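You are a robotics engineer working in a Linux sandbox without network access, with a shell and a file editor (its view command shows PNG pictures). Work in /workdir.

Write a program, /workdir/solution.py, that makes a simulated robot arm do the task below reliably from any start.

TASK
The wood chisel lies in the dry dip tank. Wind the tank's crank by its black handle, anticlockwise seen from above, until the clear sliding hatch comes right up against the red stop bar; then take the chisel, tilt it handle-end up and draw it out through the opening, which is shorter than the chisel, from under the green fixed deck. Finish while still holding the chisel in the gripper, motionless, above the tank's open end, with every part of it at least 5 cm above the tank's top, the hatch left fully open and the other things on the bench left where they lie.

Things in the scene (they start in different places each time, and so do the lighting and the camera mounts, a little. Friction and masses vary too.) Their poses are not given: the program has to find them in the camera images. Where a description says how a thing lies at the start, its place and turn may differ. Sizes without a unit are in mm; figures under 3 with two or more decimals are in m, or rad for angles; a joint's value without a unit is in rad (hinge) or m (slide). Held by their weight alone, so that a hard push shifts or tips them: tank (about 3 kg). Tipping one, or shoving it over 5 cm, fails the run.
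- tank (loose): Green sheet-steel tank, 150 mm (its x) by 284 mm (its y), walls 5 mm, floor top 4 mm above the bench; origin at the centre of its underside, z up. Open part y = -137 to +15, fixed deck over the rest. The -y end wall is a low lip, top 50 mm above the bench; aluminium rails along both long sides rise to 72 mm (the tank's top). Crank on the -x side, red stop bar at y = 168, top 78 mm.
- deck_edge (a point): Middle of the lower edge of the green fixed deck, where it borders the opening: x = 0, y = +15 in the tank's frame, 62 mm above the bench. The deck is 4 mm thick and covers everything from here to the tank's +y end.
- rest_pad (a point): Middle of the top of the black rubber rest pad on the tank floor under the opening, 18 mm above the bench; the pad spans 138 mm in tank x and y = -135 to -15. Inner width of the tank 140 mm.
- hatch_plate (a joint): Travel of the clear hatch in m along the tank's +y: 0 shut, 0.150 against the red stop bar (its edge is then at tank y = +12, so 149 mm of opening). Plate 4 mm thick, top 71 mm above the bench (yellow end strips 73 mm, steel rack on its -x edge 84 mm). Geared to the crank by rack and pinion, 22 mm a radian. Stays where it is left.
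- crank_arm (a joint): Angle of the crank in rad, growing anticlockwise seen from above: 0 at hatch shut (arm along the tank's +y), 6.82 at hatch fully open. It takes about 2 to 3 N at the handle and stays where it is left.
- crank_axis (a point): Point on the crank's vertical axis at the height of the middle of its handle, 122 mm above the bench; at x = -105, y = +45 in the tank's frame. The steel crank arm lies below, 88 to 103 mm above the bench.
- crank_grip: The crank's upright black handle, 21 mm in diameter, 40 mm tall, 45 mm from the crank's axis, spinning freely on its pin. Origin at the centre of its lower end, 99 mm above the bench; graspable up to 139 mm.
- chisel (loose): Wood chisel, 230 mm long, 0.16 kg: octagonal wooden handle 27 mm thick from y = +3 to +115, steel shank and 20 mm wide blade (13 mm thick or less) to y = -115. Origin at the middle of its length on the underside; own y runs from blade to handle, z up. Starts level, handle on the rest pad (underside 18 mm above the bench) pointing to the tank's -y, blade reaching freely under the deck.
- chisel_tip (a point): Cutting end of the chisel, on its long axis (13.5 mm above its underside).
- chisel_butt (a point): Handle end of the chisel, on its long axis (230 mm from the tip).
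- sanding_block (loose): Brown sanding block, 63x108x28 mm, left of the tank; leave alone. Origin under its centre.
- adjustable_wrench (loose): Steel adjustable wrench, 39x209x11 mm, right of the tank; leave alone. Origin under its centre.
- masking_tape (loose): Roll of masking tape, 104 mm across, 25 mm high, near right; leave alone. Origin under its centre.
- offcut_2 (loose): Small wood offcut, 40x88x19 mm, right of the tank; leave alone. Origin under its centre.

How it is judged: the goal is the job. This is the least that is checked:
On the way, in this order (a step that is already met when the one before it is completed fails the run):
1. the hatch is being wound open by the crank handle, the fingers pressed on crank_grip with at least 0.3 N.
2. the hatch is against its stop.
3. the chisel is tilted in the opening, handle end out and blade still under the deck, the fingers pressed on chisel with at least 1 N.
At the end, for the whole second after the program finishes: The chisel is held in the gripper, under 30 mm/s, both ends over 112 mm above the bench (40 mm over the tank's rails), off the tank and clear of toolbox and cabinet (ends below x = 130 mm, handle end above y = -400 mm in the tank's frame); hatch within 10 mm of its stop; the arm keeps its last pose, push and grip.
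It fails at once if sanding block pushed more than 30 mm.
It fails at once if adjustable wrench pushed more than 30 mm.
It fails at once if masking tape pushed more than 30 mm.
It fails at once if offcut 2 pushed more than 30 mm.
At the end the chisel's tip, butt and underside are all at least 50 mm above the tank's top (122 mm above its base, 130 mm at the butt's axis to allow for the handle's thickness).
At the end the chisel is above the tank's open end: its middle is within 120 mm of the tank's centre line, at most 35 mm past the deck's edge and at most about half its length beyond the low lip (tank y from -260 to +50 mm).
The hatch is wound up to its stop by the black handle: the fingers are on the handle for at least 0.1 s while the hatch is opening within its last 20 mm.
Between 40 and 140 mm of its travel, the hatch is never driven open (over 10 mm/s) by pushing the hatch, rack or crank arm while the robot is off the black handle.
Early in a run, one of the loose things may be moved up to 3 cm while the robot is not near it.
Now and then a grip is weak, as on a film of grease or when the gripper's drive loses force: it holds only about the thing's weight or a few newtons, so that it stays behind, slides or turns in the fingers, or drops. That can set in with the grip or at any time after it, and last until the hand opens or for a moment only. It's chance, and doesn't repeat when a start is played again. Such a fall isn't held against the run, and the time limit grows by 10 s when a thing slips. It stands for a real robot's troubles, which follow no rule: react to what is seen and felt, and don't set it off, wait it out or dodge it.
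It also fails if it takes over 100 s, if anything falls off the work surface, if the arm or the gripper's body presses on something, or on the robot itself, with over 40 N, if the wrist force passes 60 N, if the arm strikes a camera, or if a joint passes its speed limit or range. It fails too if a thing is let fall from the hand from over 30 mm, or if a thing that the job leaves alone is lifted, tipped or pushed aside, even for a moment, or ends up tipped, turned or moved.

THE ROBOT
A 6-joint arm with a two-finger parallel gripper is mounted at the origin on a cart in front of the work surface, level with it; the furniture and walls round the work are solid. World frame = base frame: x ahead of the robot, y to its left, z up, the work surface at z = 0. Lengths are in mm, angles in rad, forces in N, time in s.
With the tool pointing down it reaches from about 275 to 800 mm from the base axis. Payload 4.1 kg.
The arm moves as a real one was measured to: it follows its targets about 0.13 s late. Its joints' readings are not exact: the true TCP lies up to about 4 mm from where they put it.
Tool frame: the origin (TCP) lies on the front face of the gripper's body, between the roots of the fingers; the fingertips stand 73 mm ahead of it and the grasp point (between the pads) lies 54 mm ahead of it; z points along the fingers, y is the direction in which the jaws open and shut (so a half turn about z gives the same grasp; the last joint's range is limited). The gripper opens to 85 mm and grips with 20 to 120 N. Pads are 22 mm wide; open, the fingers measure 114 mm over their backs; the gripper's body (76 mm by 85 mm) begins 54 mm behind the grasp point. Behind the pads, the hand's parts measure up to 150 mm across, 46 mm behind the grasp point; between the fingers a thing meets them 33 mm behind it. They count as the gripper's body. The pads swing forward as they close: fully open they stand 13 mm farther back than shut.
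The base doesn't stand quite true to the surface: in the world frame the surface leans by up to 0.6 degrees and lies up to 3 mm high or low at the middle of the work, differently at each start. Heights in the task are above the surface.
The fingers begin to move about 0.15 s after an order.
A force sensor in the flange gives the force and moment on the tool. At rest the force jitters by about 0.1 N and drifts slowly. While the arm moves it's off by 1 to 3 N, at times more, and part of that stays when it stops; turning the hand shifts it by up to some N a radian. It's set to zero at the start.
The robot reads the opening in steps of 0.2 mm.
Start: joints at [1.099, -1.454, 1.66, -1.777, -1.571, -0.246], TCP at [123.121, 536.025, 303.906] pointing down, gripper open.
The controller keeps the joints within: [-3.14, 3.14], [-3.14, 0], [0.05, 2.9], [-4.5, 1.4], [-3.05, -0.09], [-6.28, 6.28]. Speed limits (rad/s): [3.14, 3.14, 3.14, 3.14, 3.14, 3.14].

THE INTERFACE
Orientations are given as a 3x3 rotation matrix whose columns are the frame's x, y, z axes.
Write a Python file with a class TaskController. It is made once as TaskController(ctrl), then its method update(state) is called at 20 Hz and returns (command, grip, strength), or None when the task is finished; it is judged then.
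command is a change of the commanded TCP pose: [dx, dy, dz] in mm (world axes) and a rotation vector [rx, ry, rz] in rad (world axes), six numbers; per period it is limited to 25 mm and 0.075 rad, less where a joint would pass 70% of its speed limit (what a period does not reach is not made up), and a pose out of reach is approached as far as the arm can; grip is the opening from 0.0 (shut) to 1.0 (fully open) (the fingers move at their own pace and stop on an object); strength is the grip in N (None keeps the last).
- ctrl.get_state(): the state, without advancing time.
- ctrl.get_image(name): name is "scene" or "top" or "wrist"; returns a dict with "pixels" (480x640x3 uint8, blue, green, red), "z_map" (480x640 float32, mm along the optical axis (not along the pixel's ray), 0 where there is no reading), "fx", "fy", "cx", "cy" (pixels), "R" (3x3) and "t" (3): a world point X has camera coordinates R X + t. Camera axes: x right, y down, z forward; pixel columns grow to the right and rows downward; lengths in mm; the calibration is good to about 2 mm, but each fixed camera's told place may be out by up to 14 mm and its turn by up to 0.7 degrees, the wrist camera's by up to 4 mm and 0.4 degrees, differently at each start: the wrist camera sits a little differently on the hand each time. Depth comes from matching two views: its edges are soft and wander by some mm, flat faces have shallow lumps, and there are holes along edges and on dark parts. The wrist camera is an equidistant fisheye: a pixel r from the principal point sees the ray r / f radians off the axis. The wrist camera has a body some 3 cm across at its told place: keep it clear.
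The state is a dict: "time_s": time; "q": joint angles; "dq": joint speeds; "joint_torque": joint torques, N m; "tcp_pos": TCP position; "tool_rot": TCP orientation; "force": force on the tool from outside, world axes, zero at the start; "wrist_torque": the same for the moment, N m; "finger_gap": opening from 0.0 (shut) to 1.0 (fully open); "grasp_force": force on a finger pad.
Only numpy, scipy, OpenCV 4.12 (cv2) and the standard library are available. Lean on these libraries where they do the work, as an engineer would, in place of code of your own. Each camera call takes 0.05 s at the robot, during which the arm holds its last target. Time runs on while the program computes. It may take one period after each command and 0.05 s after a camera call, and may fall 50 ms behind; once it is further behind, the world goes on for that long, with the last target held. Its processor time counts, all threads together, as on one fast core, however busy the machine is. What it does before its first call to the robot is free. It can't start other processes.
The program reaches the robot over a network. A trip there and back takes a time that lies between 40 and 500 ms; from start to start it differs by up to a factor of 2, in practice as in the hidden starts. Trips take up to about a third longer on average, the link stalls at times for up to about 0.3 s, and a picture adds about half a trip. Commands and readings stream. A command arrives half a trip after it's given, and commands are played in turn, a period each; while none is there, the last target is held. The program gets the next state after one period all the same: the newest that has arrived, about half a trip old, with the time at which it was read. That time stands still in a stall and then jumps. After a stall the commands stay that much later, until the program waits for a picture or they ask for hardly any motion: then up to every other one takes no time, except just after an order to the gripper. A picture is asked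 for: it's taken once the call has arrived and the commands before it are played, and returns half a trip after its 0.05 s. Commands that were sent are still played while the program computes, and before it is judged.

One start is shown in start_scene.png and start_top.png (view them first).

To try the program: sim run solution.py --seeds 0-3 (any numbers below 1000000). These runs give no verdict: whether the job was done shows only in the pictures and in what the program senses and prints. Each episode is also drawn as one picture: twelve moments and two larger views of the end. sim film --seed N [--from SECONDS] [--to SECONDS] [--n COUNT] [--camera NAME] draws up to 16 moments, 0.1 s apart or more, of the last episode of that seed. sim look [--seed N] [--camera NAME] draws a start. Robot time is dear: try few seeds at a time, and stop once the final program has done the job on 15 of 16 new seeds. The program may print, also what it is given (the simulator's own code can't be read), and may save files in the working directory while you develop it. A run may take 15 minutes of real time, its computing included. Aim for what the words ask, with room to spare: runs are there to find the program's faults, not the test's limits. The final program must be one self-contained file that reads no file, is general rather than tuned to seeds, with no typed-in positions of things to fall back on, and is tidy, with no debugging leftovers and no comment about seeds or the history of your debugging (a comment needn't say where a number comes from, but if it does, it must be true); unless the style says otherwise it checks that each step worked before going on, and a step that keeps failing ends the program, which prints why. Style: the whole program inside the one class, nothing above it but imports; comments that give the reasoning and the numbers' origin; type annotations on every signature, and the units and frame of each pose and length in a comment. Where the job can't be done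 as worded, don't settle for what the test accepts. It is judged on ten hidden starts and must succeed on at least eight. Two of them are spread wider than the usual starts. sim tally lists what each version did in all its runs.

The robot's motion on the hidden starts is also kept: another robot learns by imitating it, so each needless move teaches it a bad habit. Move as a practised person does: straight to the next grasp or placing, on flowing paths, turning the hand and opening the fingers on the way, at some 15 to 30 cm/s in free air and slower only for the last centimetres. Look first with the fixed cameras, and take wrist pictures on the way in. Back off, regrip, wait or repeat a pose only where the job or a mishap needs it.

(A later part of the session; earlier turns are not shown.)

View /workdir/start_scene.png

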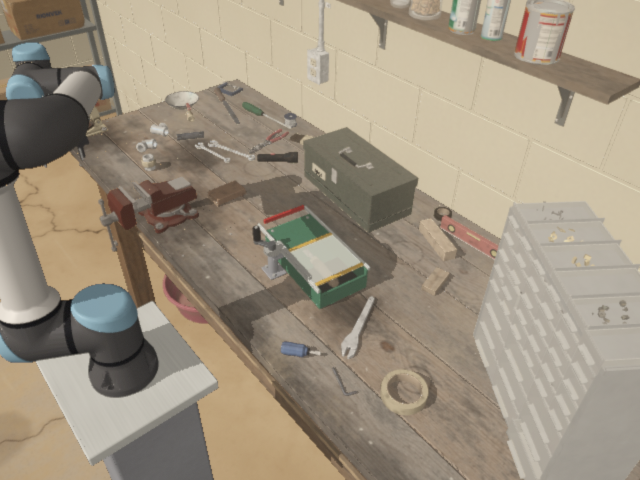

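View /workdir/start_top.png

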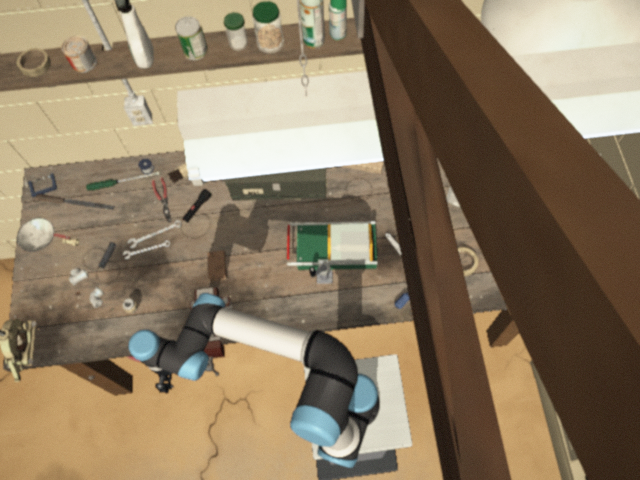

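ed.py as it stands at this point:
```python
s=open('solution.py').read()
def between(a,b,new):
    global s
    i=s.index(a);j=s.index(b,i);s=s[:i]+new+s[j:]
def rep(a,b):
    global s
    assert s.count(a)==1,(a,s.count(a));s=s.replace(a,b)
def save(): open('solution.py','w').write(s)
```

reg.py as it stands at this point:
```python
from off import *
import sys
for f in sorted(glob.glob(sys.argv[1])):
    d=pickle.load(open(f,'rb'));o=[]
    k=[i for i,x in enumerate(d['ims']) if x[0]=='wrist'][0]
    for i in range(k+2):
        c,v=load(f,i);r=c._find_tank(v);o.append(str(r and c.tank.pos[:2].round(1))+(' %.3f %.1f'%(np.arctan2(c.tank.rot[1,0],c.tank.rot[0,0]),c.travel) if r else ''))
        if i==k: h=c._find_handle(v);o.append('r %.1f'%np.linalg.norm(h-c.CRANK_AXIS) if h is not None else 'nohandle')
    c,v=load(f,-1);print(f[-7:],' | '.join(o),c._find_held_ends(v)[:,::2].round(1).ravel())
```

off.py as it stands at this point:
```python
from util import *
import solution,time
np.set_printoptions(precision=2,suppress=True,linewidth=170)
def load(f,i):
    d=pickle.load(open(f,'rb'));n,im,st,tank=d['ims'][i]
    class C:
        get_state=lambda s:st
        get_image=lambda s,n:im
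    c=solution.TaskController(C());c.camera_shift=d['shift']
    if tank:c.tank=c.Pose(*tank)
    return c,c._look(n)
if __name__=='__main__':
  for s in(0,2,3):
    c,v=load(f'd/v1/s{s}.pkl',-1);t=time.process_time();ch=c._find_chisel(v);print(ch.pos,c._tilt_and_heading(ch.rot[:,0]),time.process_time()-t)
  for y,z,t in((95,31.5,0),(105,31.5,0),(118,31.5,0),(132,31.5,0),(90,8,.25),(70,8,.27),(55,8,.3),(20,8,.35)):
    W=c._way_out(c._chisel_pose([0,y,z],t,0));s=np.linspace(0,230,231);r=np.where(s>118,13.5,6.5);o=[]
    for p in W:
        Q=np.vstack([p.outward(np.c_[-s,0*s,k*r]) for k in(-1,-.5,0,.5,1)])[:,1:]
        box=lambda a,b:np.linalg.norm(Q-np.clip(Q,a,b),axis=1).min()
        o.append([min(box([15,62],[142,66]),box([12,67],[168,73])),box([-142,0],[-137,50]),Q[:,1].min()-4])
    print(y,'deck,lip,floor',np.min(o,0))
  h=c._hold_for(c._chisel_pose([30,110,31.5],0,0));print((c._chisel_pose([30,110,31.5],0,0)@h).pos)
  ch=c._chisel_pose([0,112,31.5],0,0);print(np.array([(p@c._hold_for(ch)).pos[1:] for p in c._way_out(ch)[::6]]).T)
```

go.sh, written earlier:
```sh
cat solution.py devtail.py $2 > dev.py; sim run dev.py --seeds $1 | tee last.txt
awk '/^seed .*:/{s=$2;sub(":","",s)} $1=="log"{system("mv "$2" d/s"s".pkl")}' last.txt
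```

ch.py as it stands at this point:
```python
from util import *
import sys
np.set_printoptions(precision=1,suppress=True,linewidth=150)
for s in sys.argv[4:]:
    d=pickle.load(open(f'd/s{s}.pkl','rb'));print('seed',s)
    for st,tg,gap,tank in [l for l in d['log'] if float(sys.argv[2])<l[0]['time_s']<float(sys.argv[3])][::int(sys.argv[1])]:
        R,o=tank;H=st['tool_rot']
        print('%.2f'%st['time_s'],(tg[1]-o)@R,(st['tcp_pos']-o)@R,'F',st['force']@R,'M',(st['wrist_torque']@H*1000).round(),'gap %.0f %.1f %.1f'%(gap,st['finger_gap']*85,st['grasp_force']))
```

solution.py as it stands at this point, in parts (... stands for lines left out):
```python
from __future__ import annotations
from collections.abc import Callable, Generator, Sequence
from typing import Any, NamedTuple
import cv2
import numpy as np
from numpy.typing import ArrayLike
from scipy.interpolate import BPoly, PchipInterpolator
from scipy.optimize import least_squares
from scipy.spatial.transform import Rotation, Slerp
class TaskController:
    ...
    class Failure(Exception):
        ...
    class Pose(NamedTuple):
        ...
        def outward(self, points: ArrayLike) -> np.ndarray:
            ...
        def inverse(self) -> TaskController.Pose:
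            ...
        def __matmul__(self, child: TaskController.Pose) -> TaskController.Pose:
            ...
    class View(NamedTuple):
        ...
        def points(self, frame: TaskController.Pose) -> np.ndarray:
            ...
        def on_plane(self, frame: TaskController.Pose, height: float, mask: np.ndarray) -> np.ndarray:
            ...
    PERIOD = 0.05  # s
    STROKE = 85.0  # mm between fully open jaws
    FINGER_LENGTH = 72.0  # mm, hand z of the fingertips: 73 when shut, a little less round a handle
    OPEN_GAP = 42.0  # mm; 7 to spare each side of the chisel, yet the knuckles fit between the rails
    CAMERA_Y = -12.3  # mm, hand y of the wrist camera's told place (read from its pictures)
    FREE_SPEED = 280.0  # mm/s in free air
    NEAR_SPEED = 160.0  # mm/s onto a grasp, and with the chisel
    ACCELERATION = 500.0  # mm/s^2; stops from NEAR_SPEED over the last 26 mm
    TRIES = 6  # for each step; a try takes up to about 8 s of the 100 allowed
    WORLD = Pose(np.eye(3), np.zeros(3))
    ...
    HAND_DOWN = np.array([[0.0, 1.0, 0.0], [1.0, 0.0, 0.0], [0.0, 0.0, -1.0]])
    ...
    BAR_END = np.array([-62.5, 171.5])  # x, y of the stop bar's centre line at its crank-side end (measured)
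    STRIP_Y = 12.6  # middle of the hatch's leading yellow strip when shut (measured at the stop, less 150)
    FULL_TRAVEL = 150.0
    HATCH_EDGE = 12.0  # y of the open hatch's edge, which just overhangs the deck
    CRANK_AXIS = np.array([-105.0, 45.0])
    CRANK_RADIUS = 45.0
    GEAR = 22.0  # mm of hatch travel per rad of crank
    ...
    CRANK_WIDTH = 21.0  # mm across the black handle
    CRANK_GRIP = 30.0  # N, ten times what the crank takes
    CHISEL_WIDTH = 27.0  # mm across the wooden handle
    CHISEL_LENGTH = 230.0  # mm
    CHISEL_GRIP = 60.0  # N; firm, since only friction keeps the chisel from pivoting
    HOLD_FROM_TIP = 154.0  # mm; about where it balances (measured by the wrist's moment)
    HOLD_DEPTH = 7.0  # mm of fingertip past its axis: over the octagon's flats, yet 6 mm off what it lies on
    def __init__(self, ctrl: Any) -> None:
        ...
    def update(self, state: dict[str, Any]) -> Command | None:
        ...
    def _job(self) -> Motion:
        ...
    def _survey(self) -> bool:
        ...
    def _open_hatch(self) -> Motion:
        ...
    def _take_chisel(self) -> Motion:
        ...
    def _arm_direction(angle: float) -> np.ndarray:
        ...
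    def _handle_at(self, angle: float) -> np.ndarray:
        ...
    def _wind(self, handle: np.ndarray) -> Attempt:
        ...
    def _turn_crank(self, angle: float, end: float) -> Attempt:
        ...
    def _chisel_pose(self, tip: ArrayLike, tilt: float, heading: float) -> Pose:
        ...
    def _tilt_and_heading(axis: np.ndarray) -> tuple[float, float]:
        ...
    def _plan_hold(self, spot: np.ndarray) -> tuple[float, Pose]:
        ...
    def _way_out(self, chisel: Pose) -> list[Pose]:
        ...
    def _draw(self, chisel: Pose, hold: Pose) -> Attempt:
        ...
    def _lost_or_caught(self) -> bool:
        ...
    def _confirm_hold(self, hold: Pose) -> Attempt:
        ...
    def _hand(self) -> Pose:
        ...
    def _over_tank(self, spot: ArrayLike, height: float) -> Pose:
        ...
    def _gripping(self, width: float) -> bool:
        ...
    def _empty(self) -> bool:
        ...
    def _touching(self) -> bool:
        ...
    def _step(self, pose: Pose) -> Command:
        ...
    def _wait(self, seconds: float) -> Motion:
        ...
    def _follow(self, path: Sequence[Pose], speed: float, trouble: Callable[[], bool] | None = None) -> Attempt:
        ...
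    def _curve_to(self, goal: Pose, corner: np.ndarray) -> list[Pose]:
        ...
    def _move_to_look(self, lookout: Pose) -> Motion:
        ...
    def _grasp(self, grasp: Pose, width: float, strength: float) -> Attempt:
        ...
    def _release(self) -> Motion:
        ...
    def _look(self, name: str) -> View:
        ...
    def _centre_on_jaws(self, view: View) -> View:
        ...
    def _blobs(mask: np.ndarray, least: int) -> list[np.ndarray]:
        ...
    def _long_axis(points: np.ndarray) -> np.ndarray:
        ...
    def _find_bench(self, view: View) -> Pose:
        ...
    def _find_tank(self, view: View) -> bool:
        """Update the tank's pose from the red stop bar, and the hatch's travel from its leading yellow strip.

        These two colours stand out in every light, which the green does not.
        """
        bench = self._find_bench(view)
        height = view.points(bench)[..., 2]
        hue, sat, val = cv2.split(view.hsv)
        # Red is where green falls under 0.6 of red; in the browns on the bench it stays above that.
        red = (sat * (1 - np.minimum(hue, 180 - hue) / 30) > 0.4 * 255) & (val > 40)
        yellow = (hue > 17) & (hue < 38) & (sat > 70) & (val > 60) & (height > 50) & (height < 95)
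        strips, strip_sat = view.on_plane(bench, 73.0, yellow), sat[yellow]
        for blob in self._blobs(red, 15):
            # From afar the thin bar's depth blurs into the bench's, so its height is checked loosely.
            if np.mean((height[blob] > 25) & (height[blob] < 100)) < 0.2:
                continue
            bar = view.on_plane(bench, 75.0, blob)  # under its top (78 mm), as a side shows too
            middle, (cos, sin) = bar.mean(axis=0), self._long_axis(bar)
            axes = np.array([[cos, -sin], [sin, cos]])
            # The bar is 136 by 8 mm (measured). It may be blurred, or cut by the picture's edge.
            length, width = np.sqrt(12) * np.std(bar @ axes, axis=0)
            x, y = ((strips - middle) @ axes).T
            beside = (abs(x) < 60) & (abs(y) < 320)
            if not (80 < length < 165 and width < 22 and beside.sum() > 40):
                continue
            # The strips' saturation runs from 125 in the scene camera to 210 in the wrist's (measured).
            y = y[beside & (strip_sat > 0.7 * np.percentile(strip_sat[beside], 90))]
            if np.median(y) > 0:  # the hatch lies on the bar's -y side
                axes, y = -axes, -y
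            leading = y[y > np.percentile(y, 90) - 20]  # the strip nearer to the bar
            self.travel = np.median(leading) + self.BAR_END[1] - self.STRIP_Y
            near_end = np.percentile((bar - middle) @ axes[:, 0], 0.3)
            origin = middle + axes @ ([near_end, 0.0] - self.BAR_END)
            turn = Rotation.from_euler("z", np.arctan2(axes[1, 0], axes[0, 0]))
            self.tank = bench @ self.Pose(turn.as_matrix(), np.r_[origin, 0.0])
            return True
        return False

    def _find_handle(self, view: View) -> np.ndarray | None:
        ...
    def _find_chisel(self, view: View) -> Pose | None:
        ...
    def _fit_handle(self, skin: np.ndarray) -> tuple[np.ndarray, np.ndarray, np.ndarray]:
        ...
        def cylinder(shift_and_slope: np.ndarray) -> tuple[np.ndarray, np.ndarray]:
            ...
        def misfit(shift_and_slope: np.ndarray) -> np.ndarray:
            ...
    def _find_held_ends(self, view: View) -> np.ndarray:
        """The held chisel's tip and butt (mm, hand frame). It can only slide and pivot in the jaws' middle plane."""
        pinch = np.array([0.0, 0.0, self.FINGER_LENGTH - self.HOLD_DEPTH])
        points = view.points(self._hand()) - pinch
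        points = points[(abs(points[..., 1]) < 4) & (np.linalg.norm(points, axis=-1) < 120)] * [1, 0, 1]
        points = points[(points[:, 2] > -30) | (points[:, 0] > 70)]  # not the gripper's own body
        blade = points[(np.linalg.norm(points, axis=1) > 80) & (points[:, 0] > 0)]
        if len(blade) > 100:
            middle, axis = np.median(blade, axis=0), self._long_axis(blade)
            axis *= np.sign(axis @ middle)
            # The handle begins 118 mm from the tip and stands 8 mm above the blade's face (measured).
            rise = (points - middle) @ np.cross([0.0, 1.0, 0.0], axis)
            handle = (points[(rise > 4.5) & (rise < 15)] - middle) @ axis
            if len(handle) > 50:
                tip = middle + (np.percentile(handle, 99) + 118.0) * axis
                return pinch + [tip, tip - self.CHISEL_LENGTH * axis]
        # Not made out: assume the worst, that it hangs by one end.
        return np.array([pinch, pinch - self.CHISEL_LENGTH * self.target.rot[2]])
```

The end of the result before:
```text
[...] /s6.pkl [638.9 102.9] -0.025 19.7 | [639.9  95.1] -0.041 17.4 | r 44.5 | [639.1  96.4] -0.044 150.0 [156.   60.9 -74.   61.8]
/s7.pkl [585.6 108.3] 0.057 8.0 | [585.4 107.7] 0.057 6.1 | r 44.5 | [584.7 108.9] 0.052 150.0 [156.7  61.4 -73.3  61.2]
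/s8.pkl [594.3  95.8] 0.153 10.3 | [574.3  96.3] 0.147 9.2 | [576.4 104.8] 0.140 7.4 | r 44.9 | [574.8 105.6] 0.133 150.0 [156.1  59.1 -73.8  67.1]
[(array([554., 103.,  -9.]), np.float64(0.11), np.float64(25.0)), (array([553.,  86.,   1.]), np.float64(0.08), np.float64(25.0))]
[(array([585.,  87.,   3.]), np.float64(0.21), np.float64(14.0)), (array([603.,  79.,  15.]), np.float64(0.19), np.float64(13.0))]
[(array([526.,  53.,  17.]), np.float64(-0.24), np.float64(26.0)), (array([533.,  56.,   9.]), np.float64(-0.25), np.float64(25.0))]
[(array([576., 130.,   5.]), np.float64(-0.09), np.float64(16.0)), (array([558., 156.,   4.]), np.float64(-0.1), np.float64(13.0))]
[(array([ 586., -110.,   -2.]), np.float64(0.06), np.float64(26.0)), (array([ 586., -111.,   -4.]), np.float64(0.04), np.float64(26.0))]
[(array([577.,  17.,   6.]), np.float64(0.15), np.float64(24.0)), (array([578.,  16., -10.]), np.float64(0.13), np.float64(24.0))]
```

```bash
cd /workdir; cat > e3.py <<'E'
import ed
from ed import *
rep('''            middle, axis = np.median(blade, axis=0), self._long_axis(blade)
''','''            middle = np.median(blade, axis=0)
            nearest = np.argsort(np.linalg.norm(blade - middle, axis=1))
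            axis = self._long_axis(blade[nearest[:len(blade) * 4 // 5]])  # without the strays from depth's edges
''')
rep('''            near_end = np.percentile((bar - middle) @ axes[:, 0], 0.3)
''','''            near_end, far_end = np.percentile((bar - middle) @ axes[:, 0], [0.3, 99.7])
            cut_off = blob[:, [0, -1]].any() or blob[[0, -1]].any()
            if far_end - near_end < self.BAR_LENGTH - 6.0 and not cut_off:  # the crank hides its near end
                near_end = far_end - self.BAR_LENGTH
''')
rep("            # The bar is 136 by 8 mm (measured). It may be blurred, or cut by the picture's edge.\n","            # The bar is long and thin, though it may be blurred, or cut by the picture's edge.\n")
rep("    STRIP_Y =","    BAR_LENGTH = 136.0  # (measured)\n    STRIP_Y =")
save()
E
python3 e3.py; python3 reg.py 'd/v4/*.pkl' | awk -F'|' '{print $1,$NF}'
cat > exp2.py <<'E'

Dev=TaskController
class TaskController(Dev):
    """test harness: loosen the jaws once while winding, and at set moments of successive draws"""
    loose=0;n_turn=0;n_draw=0;override=None
    def update(s,st):
        r=super().update(st)
        if r and s.loose>0:
            s.loose-=1;return r[0],s.override/85,r[2]
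        return r
    def _gripping(s,w):
        return getattr(s,'blind',0)>0 and s.state['finger_gap']*85>15 or super()._gripping(w)
    def _turn_crank(s,a,e):
        g=super()._turn_crank(a,e);s.n_turn+=1;i=0;s.k=int(abs(s.tank.pos[0])*7)%4 if s.n_turn==1 else s.k
        try:
            while True:
                i+=1;s.blind=getattr(s,'blind',0)-1
                if s.n_turn==1 and i==(10,42,12,45)[s.k]: s.loose,s.override=(3,12,12,4)[s.k],24;s.blind=25;print('  TEST crank slip',s.k)
                yield next(g)
        except StopIteration as x: s.blind=0;return x.value
    def _draw(s,c,h):
        g=super()._draw(c,h);s.n_draw+=1;i=0
        try:
            while True:
                i+=1
                if s.n_draw==1 and i==(10,14,19,30)[s.k]: s.loose,s.override=9,31;print('  TEST drop',i)
                yield next(g)
        except StopIteration as x: return x.value
E
sh go.sh 10-15 exp2.py | grep -v drawn
```

```text
/s0.pkl [518.8  54.9] -0.243 26.1   [525.2  61.3] -0.236 150.1 [153.5  61.6 -76.5  63. ]
/s1.pkl [576.1 129.7] -0.094 15.6   [572.  134.2] -0.122 149.9 [157.   61.  -73.   62.6]
/s2.pkl [584.5  86.7] 0.209 14.0   [591.9  70.7] 0.186 150.0 [156.   60.1 -74.   63.2]
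/s3.pkl [553.9 102.7] 0.107 25.5   [551.7 101.5] 0.078 150.0 [156.1  61.5 -73.9  61.3]
/s4.pkl [577.4  17.2] 0.146 24.2   [591.2  17.9] 0.136 150.1 [157.4  58.3 -72.3  70.1]
/s5.pkl [ 586.  -109.7] 0.064 26.5   [ 590.3 -101.7] 0.039 150.0 [155.9  59.9 -74.1  62.5]
/s6.pkl [638.9 102.9] -0.025 19.7   [639.1  96.4] -0.044 150.0 [156.   60.8 -73.9  62.1]
/s7.pkl [576.2 107.8] 0.057 8.0   [584.7 108.9] 0.052 150.0 [156.7  61.4 -73.3  61.2]
/s8.pkl [594.3  95.8] 0.153 10.3   [574.8 105.6] 0.133 150.0 [155.8  61.1 -74.2  61.2]
seed 10: ran (32.44 s, 0.15 s of it while the program computed)
  peaks (forces smoothed over 0.04 s; joint_speed as a share of its limit): {'wrist_N': 15.83, 'joint_speed': 0.23}
  printed:
     t0.2 tank (array([632.1,   3.5,  17.7]), -0.114, 15.9)
     t3.5 tank (array([625.5,   1.5,   1.1]), -0.116, 13.2)
     handle (array([-127.9,   83.1]), 44.4) shift 3.2
      TEST crank slip 2
    The grip on the crank's handle is lost.
     t8.6 tank (array([626.1,   1.3,   0.9]), -0.111, 29.4)
     handle (array([-148.9,   59.1]), 46.1) shift 3.2
     t14.6 tank (array([624. ,   2.9,   0.8]), -0.116, 150.0)
     t16.6 chisel (array([  5.6, 107.6,  28.8]), array([0.015, 0.045]))
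      TEST drop 19
    The chisel slipped out of the fingers.
     t21.0 chisel (array([  4.2, 108.6,  29.1]), array([0.012, 0.047]))
    The chisel slipped out of the fingers.
     t25.9 chisel (array([  4.4, 107.9,  29.3]), array([0.011, 0.041]))
     t31.0 held [156.4   0.   61.4 -73.6   0.   62. ] gap 25.3 F 59.0
    Done: the hatch is open and the chisel is held 85 mm over the tank's top.
    log /workdir/d/r_16325575.pkl t 30.6333
seed 11: ran (25.07 s, 0.06 s of it while the program computed)
  peaks (forces smoothed over 0.04 s; joint_speed as a share of its limit): {'wrist_N': 11.66, 'joint_speed': 0.27}
  printed:
     t0.3 tank (array([597.1, -28.8, -13. ]), -0.223, 21.6)
     t3.5 tank (array([610.2, -28.3,  -0.6]), -0.237, 18.9)
     handle (array([-136.5,   76.4]), 44.5) shift -0.4
      TEST crank slip 3
     t9.6 tank (array([598.4, -27.7,  -1.1]), -0.106, 138.9)
    The hatch is 11.1 mm short of its stop.
     t11.0 tank (array([596.2, -26.7,  -1.1]), -0.097, 149.9)
     t13.1 chisel (array([ -1.2, 121. ,  28. ]), array([ 0.012, -0.043]))
      TEST drop 30
     t17.6 held [  0.    0.   65.  111.6  -3.  266.1] gap 0.0 F 0.0
    The chisel slipped out of the fingers.
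     t19.4 chisel (array([-9. , 32.8,  6.6]), array([ 0.291, -0.146]))
     t23.6 held [154.8   0.   63.5 -75.2   0.   63.3] gap 25.7 F 59.0
    Done: the hatch is open and the chisel is held 87 mm over the tank's top.
    log /workdir/d/r_16303344.pkl t 23.2083
seed 12: ran (22.65 s, 0.07 s of it while the program computed)
  peaks (forces smoothed over 0.04 s; joint_speed as a share of its limit): {'wrist_N': 13.69, 'joint_speed': 0.26}
  printed:
     t0.3 tank False
     t0.7 tank (array([496.9, 189.7,  -1.5]), -0.164, 14.4)
     t3.0 tank (array([489.3, 181.5,   4.9]), -0.166, 14.3)
     handle (array([-128.1,   83.1]), 44.6) shift 0.9
      TEST crank slip 0
     t9.3 tank (array([487.4, 185.8,   4.4]), -0.177, 150.1)
     t11.3 chisel (array([  4.9, 111.8,  28.6]), array([ 0.014, -0.046]))
      TEST drop 10
    The chisel slipped out of the fingers.
     t16.3 chisel (array([ 2.2, 95.2, 29.7]), array([0.009, 0.007]))
     t21.2 held [156.3   0.   62.6 -73.7   0.   62.9] gap 24.8 F 59.1
    Done: the hatch is open and the chisel is held 84 mm over the tank's top.
    log /workdir/d/r_16293549.pkl t 20.8333
seed 13: ran (29.08 s, 0.1 s of it while the program computed)
  peaks (forces smoothed over 0.04 s; joint_speed as a share of its limit): {'wrist_N': 9.28, 'joint_speed': 0.27}
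  printed:
     t0.3 tank (array([654.9, -11. ,   4.9]), -0.015, 17.1)
     t3.6 tank (array([654.7,  -4.8,   5. ]), -0.024, 16.0)
     handle (array([-130.6,   81.9]), 44.9) shift -1.3
      TEST crank slip 2
    The grip on the crank's handle is lost.
     t8.7 tank (array([655.8,  -4.7,   4.9]), -0.02, 30.9)
     handle (array([-149. ,   57.4]), 45.8) shift -1.3
     t14.7 tank (array([653.4,  -3.7,   4.3]), -0.019, 150.0)
     t16.7 chisel (array([  6.4, 115.6,  29. ]), array([0.012, 0.015]))
      TEST drop 19
    The chisel slipped out of the fingers.
     t22.5 chisel (array([ 7.9, 92.7, 28.7]), array([0.016, 0.036]))
     t27.6 held [155.6   0.   61.1 -74.4   0.   63.7] gap 25.1 F 59.2
    Done: the hatch is open and the chisel is held 86 mm over the tank's top.
    log /workdir/d/r_16303422.pkl t 27.1667
seed 14: ran (27.53 s, 0.05 s of it while the program computed)
  peaks (forces smoothed over 0.04 s; joint_speed as a share of its limit): {'wrist_N': 17.3, 'joint_speed': 0.27}
  printed:
     t0.3 tank (array([575.3,  63.6,  11. ]), -0.148, 5.0)
     t3.2 tank (array([586.1,  48.7,   3.5]), -0.163, 4.2)
     handle (array([-108.8,   90.2]), 45.4) shift -0.1
      TEST crank slip 2
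    The grip on the crank's handle is lost.
     t8.2 tank (array([587.3,  48. ,   3.5]), -0.162, 32.2)
     handle (array([-151.3,   54.3]), 47.2) shift -0.1
     t14.2 tank (array([583.9,  49.9,   2.8]), -0.16, 150.0)
     t16.2 chisel (array([ -2.8, 120.8,  29. ]), array([ 0.014, -0.023]))
      TEST drop 19
    The chisel slipped out of the fingers.
     t21.8 chisel (array([-12. ,  41.7,   7.3]), array([ 0.287, -0.027]))
     t26.1 held [155.8   0.   60.6 -74.2   0.   61.9] gap 25.1 F 59.0
    Done: the hatch is open and the chisel is held 86 mm over the tank's top.
    log /workdir/d/r_16328319.pkl t 25.7167
seed 15: ran (30.77 s, 0.05 s of it while the program computed)
  peaks (forces smoothed over 0.04 s; joint_speed as a share of its limit): {'wrist_N': 14.76, 'joint_speed': 0.27}
  printed:
     t0.4 tank (array([542.9,  49.5,  -0.8]), -0.015, 7.3)
     t3.4 tank (array([538.6,  54.5,   2.3]), -0.02, 5.9)
     handle (array([-114.7,   88.7]), 44.8) shift 4.2
      TEST crank slip 2
    The grip on the crank's handle is lost.
     t8.9 tank (array([538.3,  54.6,   1.8]), -0.02, 29.0)
     handle (array([-147.7,   57.4]), 44.5) shift 4.2
     t15.4 tank (array([537.6,  56.9,   2. ]), -0.025, 150.1)
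     t17.6 chisel (array([ 16. , 118.7,  28.2]), array([ 0.013, -0.021]))
      TEST drop 19
     t22.3 held [  0.    0.   65.  110.3  -0.5 266.8] gap 0.0 F 0.0
    The chisel slipped out of the fingers.
     t24.2 chisel (array([ 1.5, 91.4, 27. ]), array([ 0.017, -0.001]))
     t29.3 held [157.6   0.   60.  -72.4   0.   62.2] gap 25.1 F 59.1
    Done: the hatch is open and the chisel is held 86 mm over the tank's top.
    log /workdir/d/r_16345946.pkl t 28.75
6 run
```

```bash
cd /workdir; mkdir -p d/v5; cp d/s1?.pkl d/v5; python3 - <<'E'
from off import *
T=[]
for s,ii in ((11,(2,5,6)),(14,(2,5)),(15,(5,6)),(13,(5,))):
    d=pickle.load(open(f'd/s{s}.pkl','rb'))
    T+=[cv2.putText(d['ims'][i][1]['pixels'].copy(),f"{s} t={d['ims'][i][2]['time_s']:.1f}",(5,20),0,.7,(255,0,255),2) for i in ii]
d=pickle.load(open(f'd/s12.pkl','rb'));T.append(cv2.resize(d['ims'][0][1]['pixels'][170:290,190:350],None,fx=4,fy=4,interpolation=0))
cv2.imwrite('a.png',np.vstack([np.hstack(T[i:i+3]) for i in(0,3,6)]))
c,v=load('d/s12.pkl',0);b=c._find_bench(v);H=v.points(b)[...,2];hue,sat,val=cv2.split(v.hsv)
for bl in c._blobs((sat * (1 - np.minimum(hue, 180 - hue) / 30) > 102) & (val > 40),15):
    q=v.on_plane(b,75,bl);print(np.argwhere(bl).mean(0),bl.sum(),np.mean((H[bl]>25)&(H[bl]<100)),np.isnan(H[bl]).mean(),np.sqrt(12*np.linalg.eigvalsh(np.cov(q.T))))
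E
python3 ch.py 2 17.9 19.8 10;python3 ch.py 2 22.8 24.8 10; python3 ch.py 3 26 27.3 15
```

View /workdir/a.png

```text
[ 22.76 534.39] 246 0.0 0.056910569105691054 [ 33.92 606.7 ]
[185.7  238.35] 193 0.694300518134715 0.29533678756476683 [ 22.71 135.03]
[ 19.2  578.61] 51 0.0 0.0 [  6.7  550.16]
[186.22 193.91] 23 1.0 0.0 [19.13 33.82]
[  9.29 561.67] 21 0.0 0.0 [22.68 73.43]
seed 10
17.93 [ 12.4 -45.2  96.1] [ 12.4 -45.  111.3] F [-0.2 -0.8 -0.2] M [-29.  19.  30.] gap 0 41.9 0.0
18.02 [ 12.4 -45.2  96.1] [ 12.3 -45.1 102.8] F [ 0.1 -0.2 -0.1] M [-23.  22.   9.] gap 0 41.9 0.0
18.13 [ 12.4 -45.2  96.1] [ 12.3 -45.2  97.6] F [-0.1 -0.5 -0.3] M [-14.  25.  24.] gap 0 41.9 0.0
18.24 [ 12.4 -45.2  96.1] [ 12.3 -45.2  96.3] F [ 0.1 -0.7 -0.2] M [-14.  27.  20.] gap 0 37.4 0.0
18.34 [ 12.4 -45.2  96.1] [ 12.5 -45.2  96.4] F [ 0.2 -0.2  2.3] M [47. 26. 16.] gap 0 25.3 59.0
18.43 [ 12.4 -44.7  97.3] [ 12.5 -45.2  96.4] F [-1.1 -0.1  4.3] M [257.  97.  16.] gap 0 25.3 59.2
18.53 [ 12.3 -43.5 100.4] [ 12.5 -45.2  96.4] F [-0.5 -0.6  3.3] M [124.  67.  13.] gap 0 25.3 59.2
18.63 [ 12.3 -42.  105.8] [ 12.5 -45.2  96.3] F [ 0.6 -0.3  0.8] M [-174.   56.   17.] gap 0 26.3 15.5
18.73 [ 12.2 -41.  112.8] [ 12.4 -45.1  96.4] F [-0.  -0.4 -1.7] M [-102.   90.   23.] gap 0 26.3 13.6
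18.83 [ 12.3 -42.9 119.6] [ 12.3 -44.6  97.8] F [ 0.3 -0.4 -2. ] M [-134.   69.   19.] gap 0 26.3 13.1
18.93 [ 12.5 -47.  127.7] [ 12.2 -43.5 101.2] F [-0.2 -0.7 -1.6] M [-114.  157.   27.] gap 0 26.3 11.9
19.03 [ 12.8 -54.3 137.2] [ 12.2 -42.1 106.6] F [ 0.1  0.2 -1.6] M [ -9. 257.  14.] gap 0 26.3 9.4
19.13 [ 13.3 -64.9 148.4] [ 12.1 -41.8 113.2] F [-0.8  1.2  5.1] M [159. 331.  -1.] gap 0 23.3 8.8
19.23 [ 13.8 -76.5 159.2] [ 12.5 -43.8 120.9] F [ 0.6 -0.5 -0. ] M [-22. 414.  11.] gap 0 7.3 0.0
19.33 [ 13.8 -76.5 159.2] [ 12.5 -48.3 128.8] F [-0.1 -0.2 -1.1] M [  5. 558.  18.] gap 42 0.0 0.0
19.43 [ 13.8 -76.5 159.8] [ 12.9 -56.1 138.5] F [ 0.  -0.1  0.6] M [ -1. 628.  27.] gap 42 0.0 0.0
19.53 [ 13.8 -76.5 164.5] [ 13.4 -66.3 149.3] F [-0.9 -0.5  0.5] M [  1. 679.  25.] gap 42 0.0 0.0
19.63 [ 13.7 -76.5 173.9] [ 13.8 -73.7 156.8] F [-0.3 -1.4  0.5] M [ -3. 604.  32.] gap 42 0.0 0.0
19.73 [ 13.5 -76.6 188.1] [ 13.8 -75.8 158.8] F [-0.  -0.6 -0.3] M [ -1. 719.  41.] gap 42 10.8 0.0
seed 10
22.85 [ 11.5 -44.5  96. ] [ 11.5 -44.3 112.1] F [-0.6 -0.1  0.1] M [-22.  11.  13.] gap 0 41.9 0.0
22.94 [ 11.5 -44.5  96. ] [ 11.4 -44.4 103.2] F [-0.6 -0.2 -0.8] M [-19.   3.  18.] gap 0 41.9 0.0
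23.04 [ 11.5 -44.5  96. ] [ 11.4 -44.4  97.9] F [-0.1 -0.7 -0.2] M [-19.  17.  23.] gap 0 41.9 0.0
23.16 [ 11.5 -44.5  96. ] [ 11.4 -44.5  96.2] F [ 0.1 -0.6 -0.1] M [-20.  11.  14.] gap 0 38.4 0.0
23.26 [ 11.5 -44.5  96. ] [ 11.5 -44.5  96.2] F [-2.3 -1.   3.2] M [533.  25.  21.] gap 0 25.3 59.3
23.35 [ 11.4 -43.9  97.2] [ 11.6 -44.5  96.3] F [-1.5 -0.5  3.8] M [320. 110.  32.] gap 0 25.3 59.1
23.46 [ 11.4 -42.7 100.2] [ 11.6 -44.4  96.3] F [-0.9 -0.7  3.3] M [178. 101.  39.] gap 0 25.3 59.1
23.55 [ 11.3 -41.3 105.6] [ 11.6 -44.4  96.2] F [ 0.6 -0.5  1.4] M [-181.   58.   18.] gap 0 26.1 18.3
23.66 [ 11.3 -40.3 112.5] [ 11.5 -44.3  96.3] F [ 0.2 -0.5 -1.4] M [-75.  67.  21.] gap 0 26.3 15.2
23.75 [ 11.4 -42.2 119.3] [ 11.4 -43.8  97.4] F [ 0.5 -0.6 -1.6] M [-102.   79.   30.] gap 0 26.3 14.7
23.86 [ 11.5 -46.3 127.4] [ 11.3 -42.7 101. ] F [ 0.3 -0.3 -1.3] M [-119.  140.   31.] gap 0 26.3 13.3
23.96 [ 11.9 -53.7 136.9] [ 11.2 -41.4 106.4] F [-0.3  0.5 -1.3] M [-14. 246.   6.] gap 0 26.3 10.6
24.05 [ 12.4 -64.3 148.1] [ 11.2 -41.  112.4] F [ 0.1 -0.5 -1.6] M [ 47. 504.  22.] gap 0 24.6 13.7
24.16 [ 13.  -76.  158.8] [ 11.6 -43.  120.4] F [ 0.3 -0.4  0.6] M [ -0. 339.  22.] gap 0 7.8 0.0
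24.26 [ 13.  -76.  158.8] [ 11.5 -47.2 127.8] F [ 0.3 -0.5  0.5] M [ -7. 544.  20.] gap 42 0.0 0.0
24.35 [ 12.9 -76.  159.5] [ 11.9 -54.  136.4] F [-0.2 -0.8  0.1] M [ -0. 633.  29.] gap 42 0.0 0.0
24.45 [ 12.9 -76.  164.2] [ 12.4 -64.  147.1] F [-0.5 -0.2  0.3] M [  3. 706.  35.] gap 42 0.0 0.0
24.56 [ 12.8 -76.  173.7] [ 12.9 -72.9 156.1] F [ 0.1 -1.2  0.8] M [ -5. 588.  28.] gap 42 0.0 0.0
24.66 [ 12.7 -76.1 187.9] [ 13.  -75.3 158.4] F [ 0.3 -0.7  0.1] M [-10. 705.  26.] gap 42 9.5 0.0
24.76 [ 12.3 -77.2 206.8] [ 12.9 -75.8 160.1] F [-0.  -0.6 -0.3] M [ -1. 750.  17.] gap 42 24.4 0.0
seed 15
26.04 [  1.4 -61.4  94.6] [  1.4 -61.2 111.4] F [-0.3  0.3  0.6] M [ 9. 26. -2.] gap 0 41.9 0.0
26.21 [  1.4 -61.4  94.6] [  1.3 -61.4  97.8] F [-0.7 -0.1  0.2] M [ -2.  29. -10.] gap 0 41.9 0.0
26.35 [  1.4 -61.4  94.6] [  1.3 -61.4  94.9] F [-0.4  0.1  0.6] M [  6.  31. -11.] gap 0 41.9 0.0
26.51 [  1.4 -61.4  94.6] [  1.5 -61.4  94.9] F [-2.9  0.6  6. ] M [668. 178.   3.] gap 0 25.1 59.1
26.66 [  1.4 -60.3  97.4] [  1.5 -61.4  94.9] F [-2.5  0.6  6.3] M [584. 161.  -3.] gap 0 25.1 59.2
26.80 [  1.4 -57.7 106.2] [  1.5 -61.4  94.9] F [-2.6  0.6  6.3] M [575. 146. -10.] gap 0 25.1 59.2
26.96 [  1.4 -56.1 118.4] [  1.4 -61.3  94.9] F [0.3 1.2 0.9] M [-128.  348.   -8.] gap 0 25.1 58.8
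27.10 [  1.4 -59.2 130.8] [  1.2 -60.6  96.6] F [-0.8  0.9 -1.3] M [ -2. 373. -25.] gap 0 25.1 59.0
27.25 [  1.4 -68.3 146.1] [  1.1 -58.  103.5] F [-0.6  6.1 -3. ] M [   9. 1782.  -11.] gap 0 25.1 59.0
```

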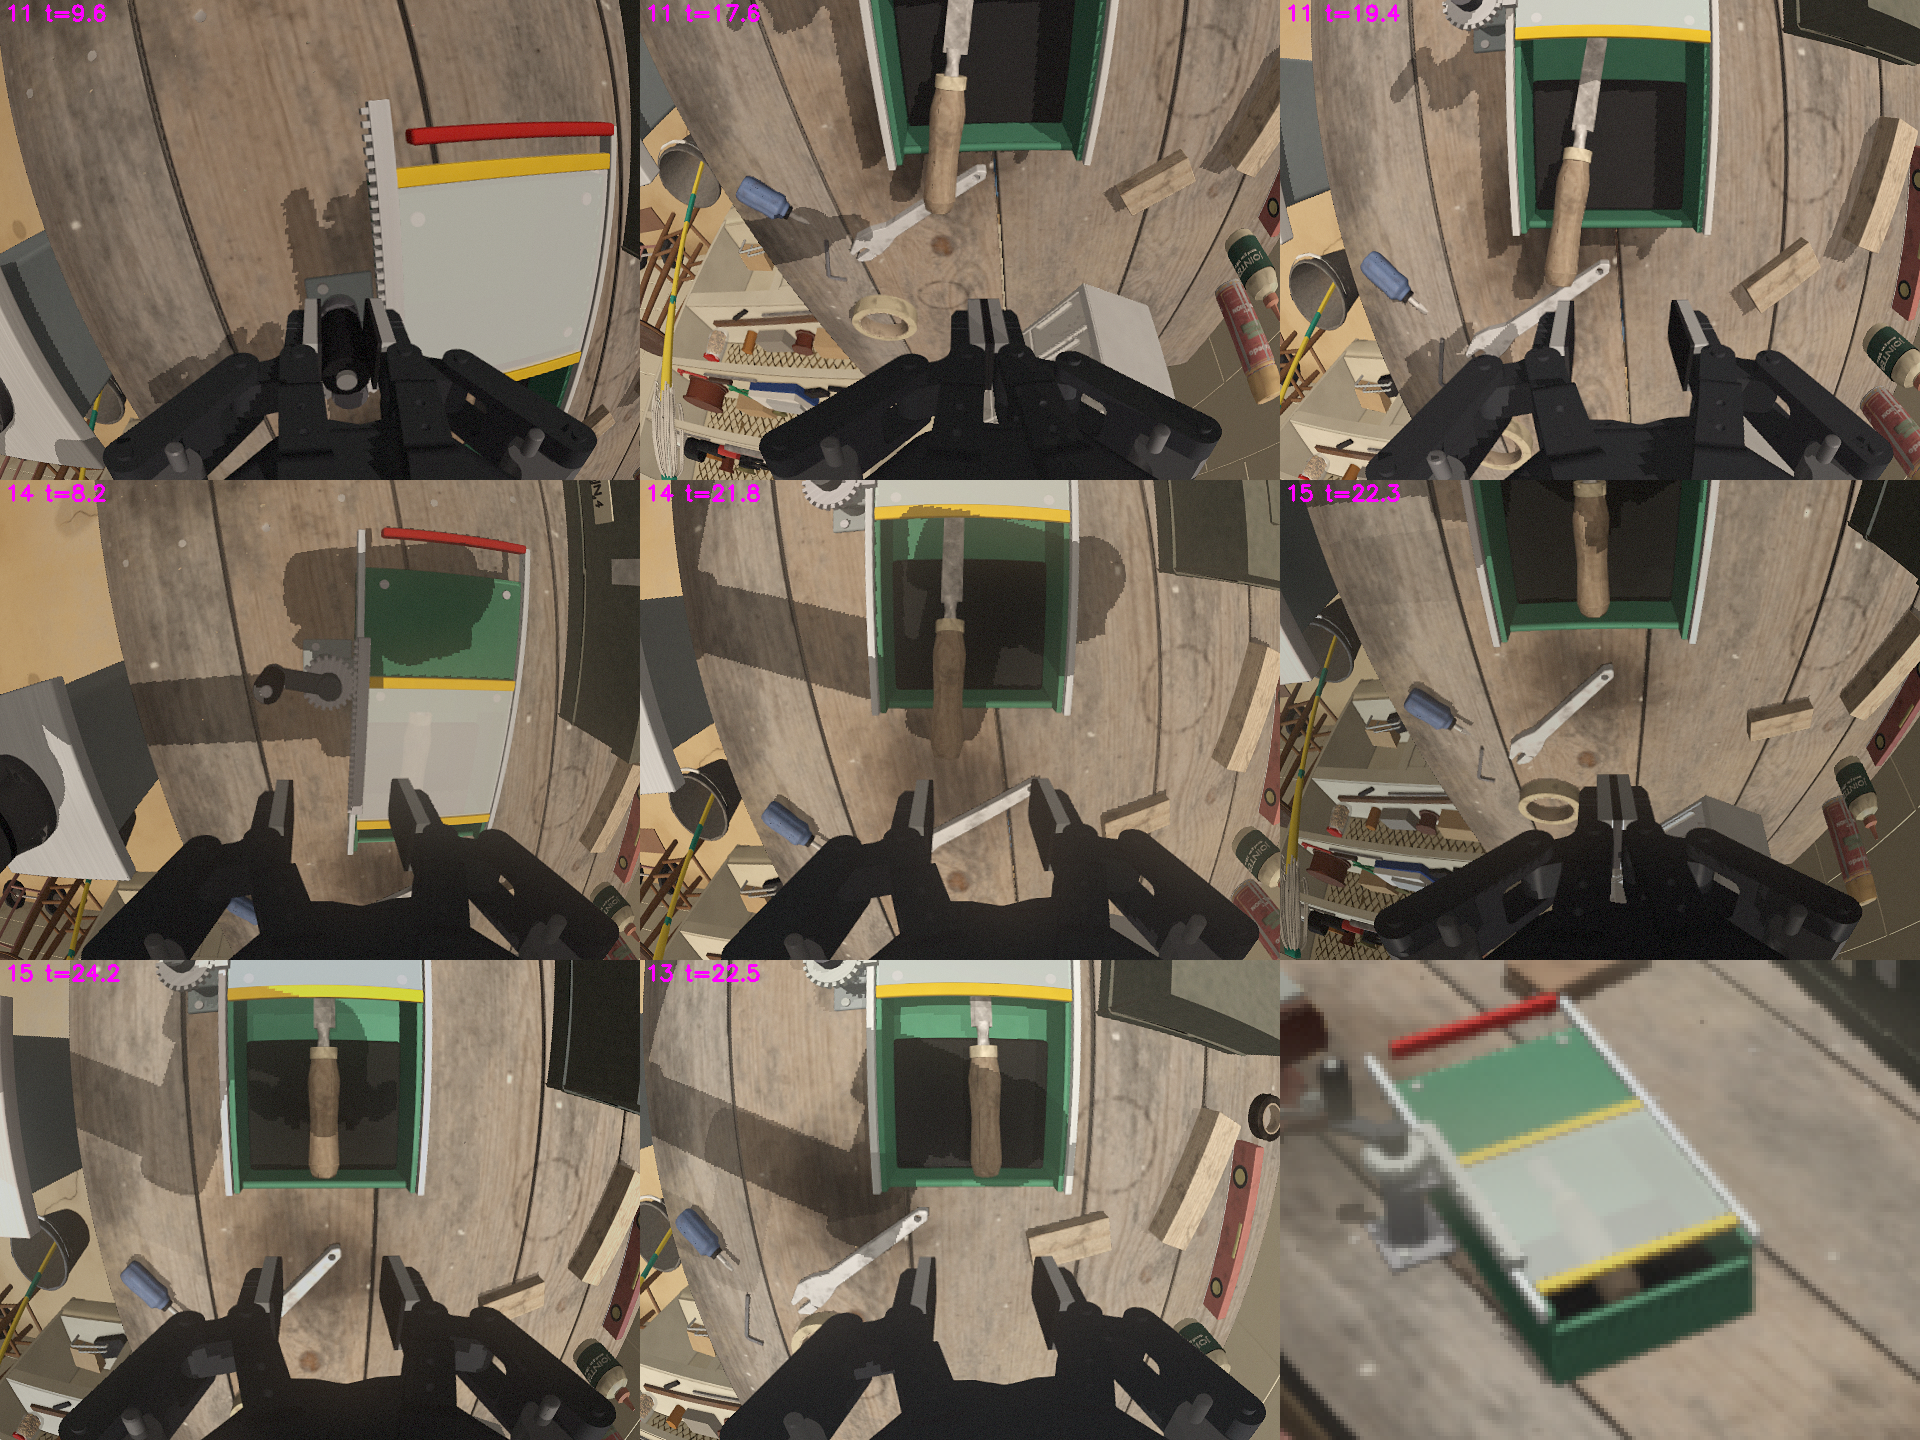

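```bash
cd /workdir; cat > v9.py <<'E'
from off import *
T=[]
for f in sorted(glob.glob('d/v4/*.pkl')+glob.glob('d/v5/*.pkl')):
  d=pickle.load(open(f,'rb'))
  for i,x in enumerate(d['ims'][:4]):
    if x[0]!='wrist' or x[2]['tcp_pos'][2]<255: continue
    c,v=load(f,i)
    if not c._find_tank(v):continue
    h=c._find_handle(v);P=v.points(c.tank);top=(np.linalg.norm(P[...,:2]-h,axis=-1)<25)&(abs(P[...,2]-140)<6)
    t2=top&(P[...,2]>138);q=v.on_plane(c.tank,140,t2)
    print(f[-7:],i,top.sum(),'r %.1f'%np.linalg.norm(h-c.CRANK_AXIS),np.median(P[top,:2],0)-h,q.mean(0)-h,c._handle_at(c.travel/22)-h)
    u=proj(x[1],c.tank.outward([*h,142])-d['shift']*x[2]['tool_rot'][:,1]);I=cv2.resize(cv2.getRectSubPix(x[1]['pixels'],(60,60),tuple(u)),None,fx=5,fy=5);cv2.drawMarker(I,(150,150),(255,0,255));T.append(I)
while len(T)%5:T.append(T[0]*0)
cv2.imwrite('a.png',np.vstack([np.hstack(T[i:i+5]) for i in range(0,len(T),5)]))
E
python3 v9.py
```

View /workdir/a.png

```text
/s0.pkl 1 605 r 44.7 [-0.28  1.56] [0.08 0.85] [-3.17 -5.23]
/s1.pkl 1 736 r 45.0 [-0.37  1.04] [-0.34  0.49] [-2.53 -1.49]
/s2.pkl 1 620 r 44.6 [-0.4  1.7] [-0.45  0.96] [-1.5  -0.37]
/s3.pkl 1 741 r 44.8 [-0.53  1.69] [-0.4   1.04] [-1.99 -3.12]
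/s4.pkl 1 716 r 44.2 [-0.58  1.59] [-0.64  0.78] [-2.81 -2.88]
/s5.pkl 1 753 r 44.2 [-0.24  2.7 ] [-0.3   1.66] [-0.89  0.  ]
/s6.pkl 1 653 r 44.5 [-0.51  2.51] [-0.52  1.54] [-1.44 -0.74]
/s7.pkl 1 636 r 44.5 [-0.12  1.56] [-0.2   0.79] [-1.17  0.18]
/s8.pkl 2 725 r 44.9 [-0.6   1.62] [-0.65  1.18] [-1.06 -0.24]
s10.pkl 1 597 r 44.4 [-0.01  1.14] [0.13 0.88] [-2.53 -0.96]
s10.pkl 2 575 r 46.1 [0.79 1.13] [0.67 0.68] [ 0.14 -3.64]
s11.pkl 1 769 r 44.5 [-1.05  1.89] [-0.83  1.23] [-2.56 -2.06]
s12.pkl 2 712 r 44.6 [-0.1   1.46] [0.04 0.97] [-4.08 -2.26]
s13.pkl 1 774 r 44.9 [-0.37  1.09] [-0.36  0.76] [-4.33 -3.33]
s13.pkl 2 526 r 45.8 [0.54 1.12] [0.17 0.59] [-0.32 -4.87]
s14.pkl 1 625 r 45.4 [-0.65  1.26] [-0.22  0.53] [-4.66 -1.  ]
s14.pkl 2 582 r 47.2 [2.23 1.58] [1.75 1.05] [ 1.57 -4.54]
s15.pkl 1 812 r 44.8 [-0.04  1.93] [-0.04  1.16] [-2.27 -0.37]
s15.pkl 2 559 r 44.5 [0.17 1.59] [-0.07  1.4 ] [-0.81 -1.06]
```

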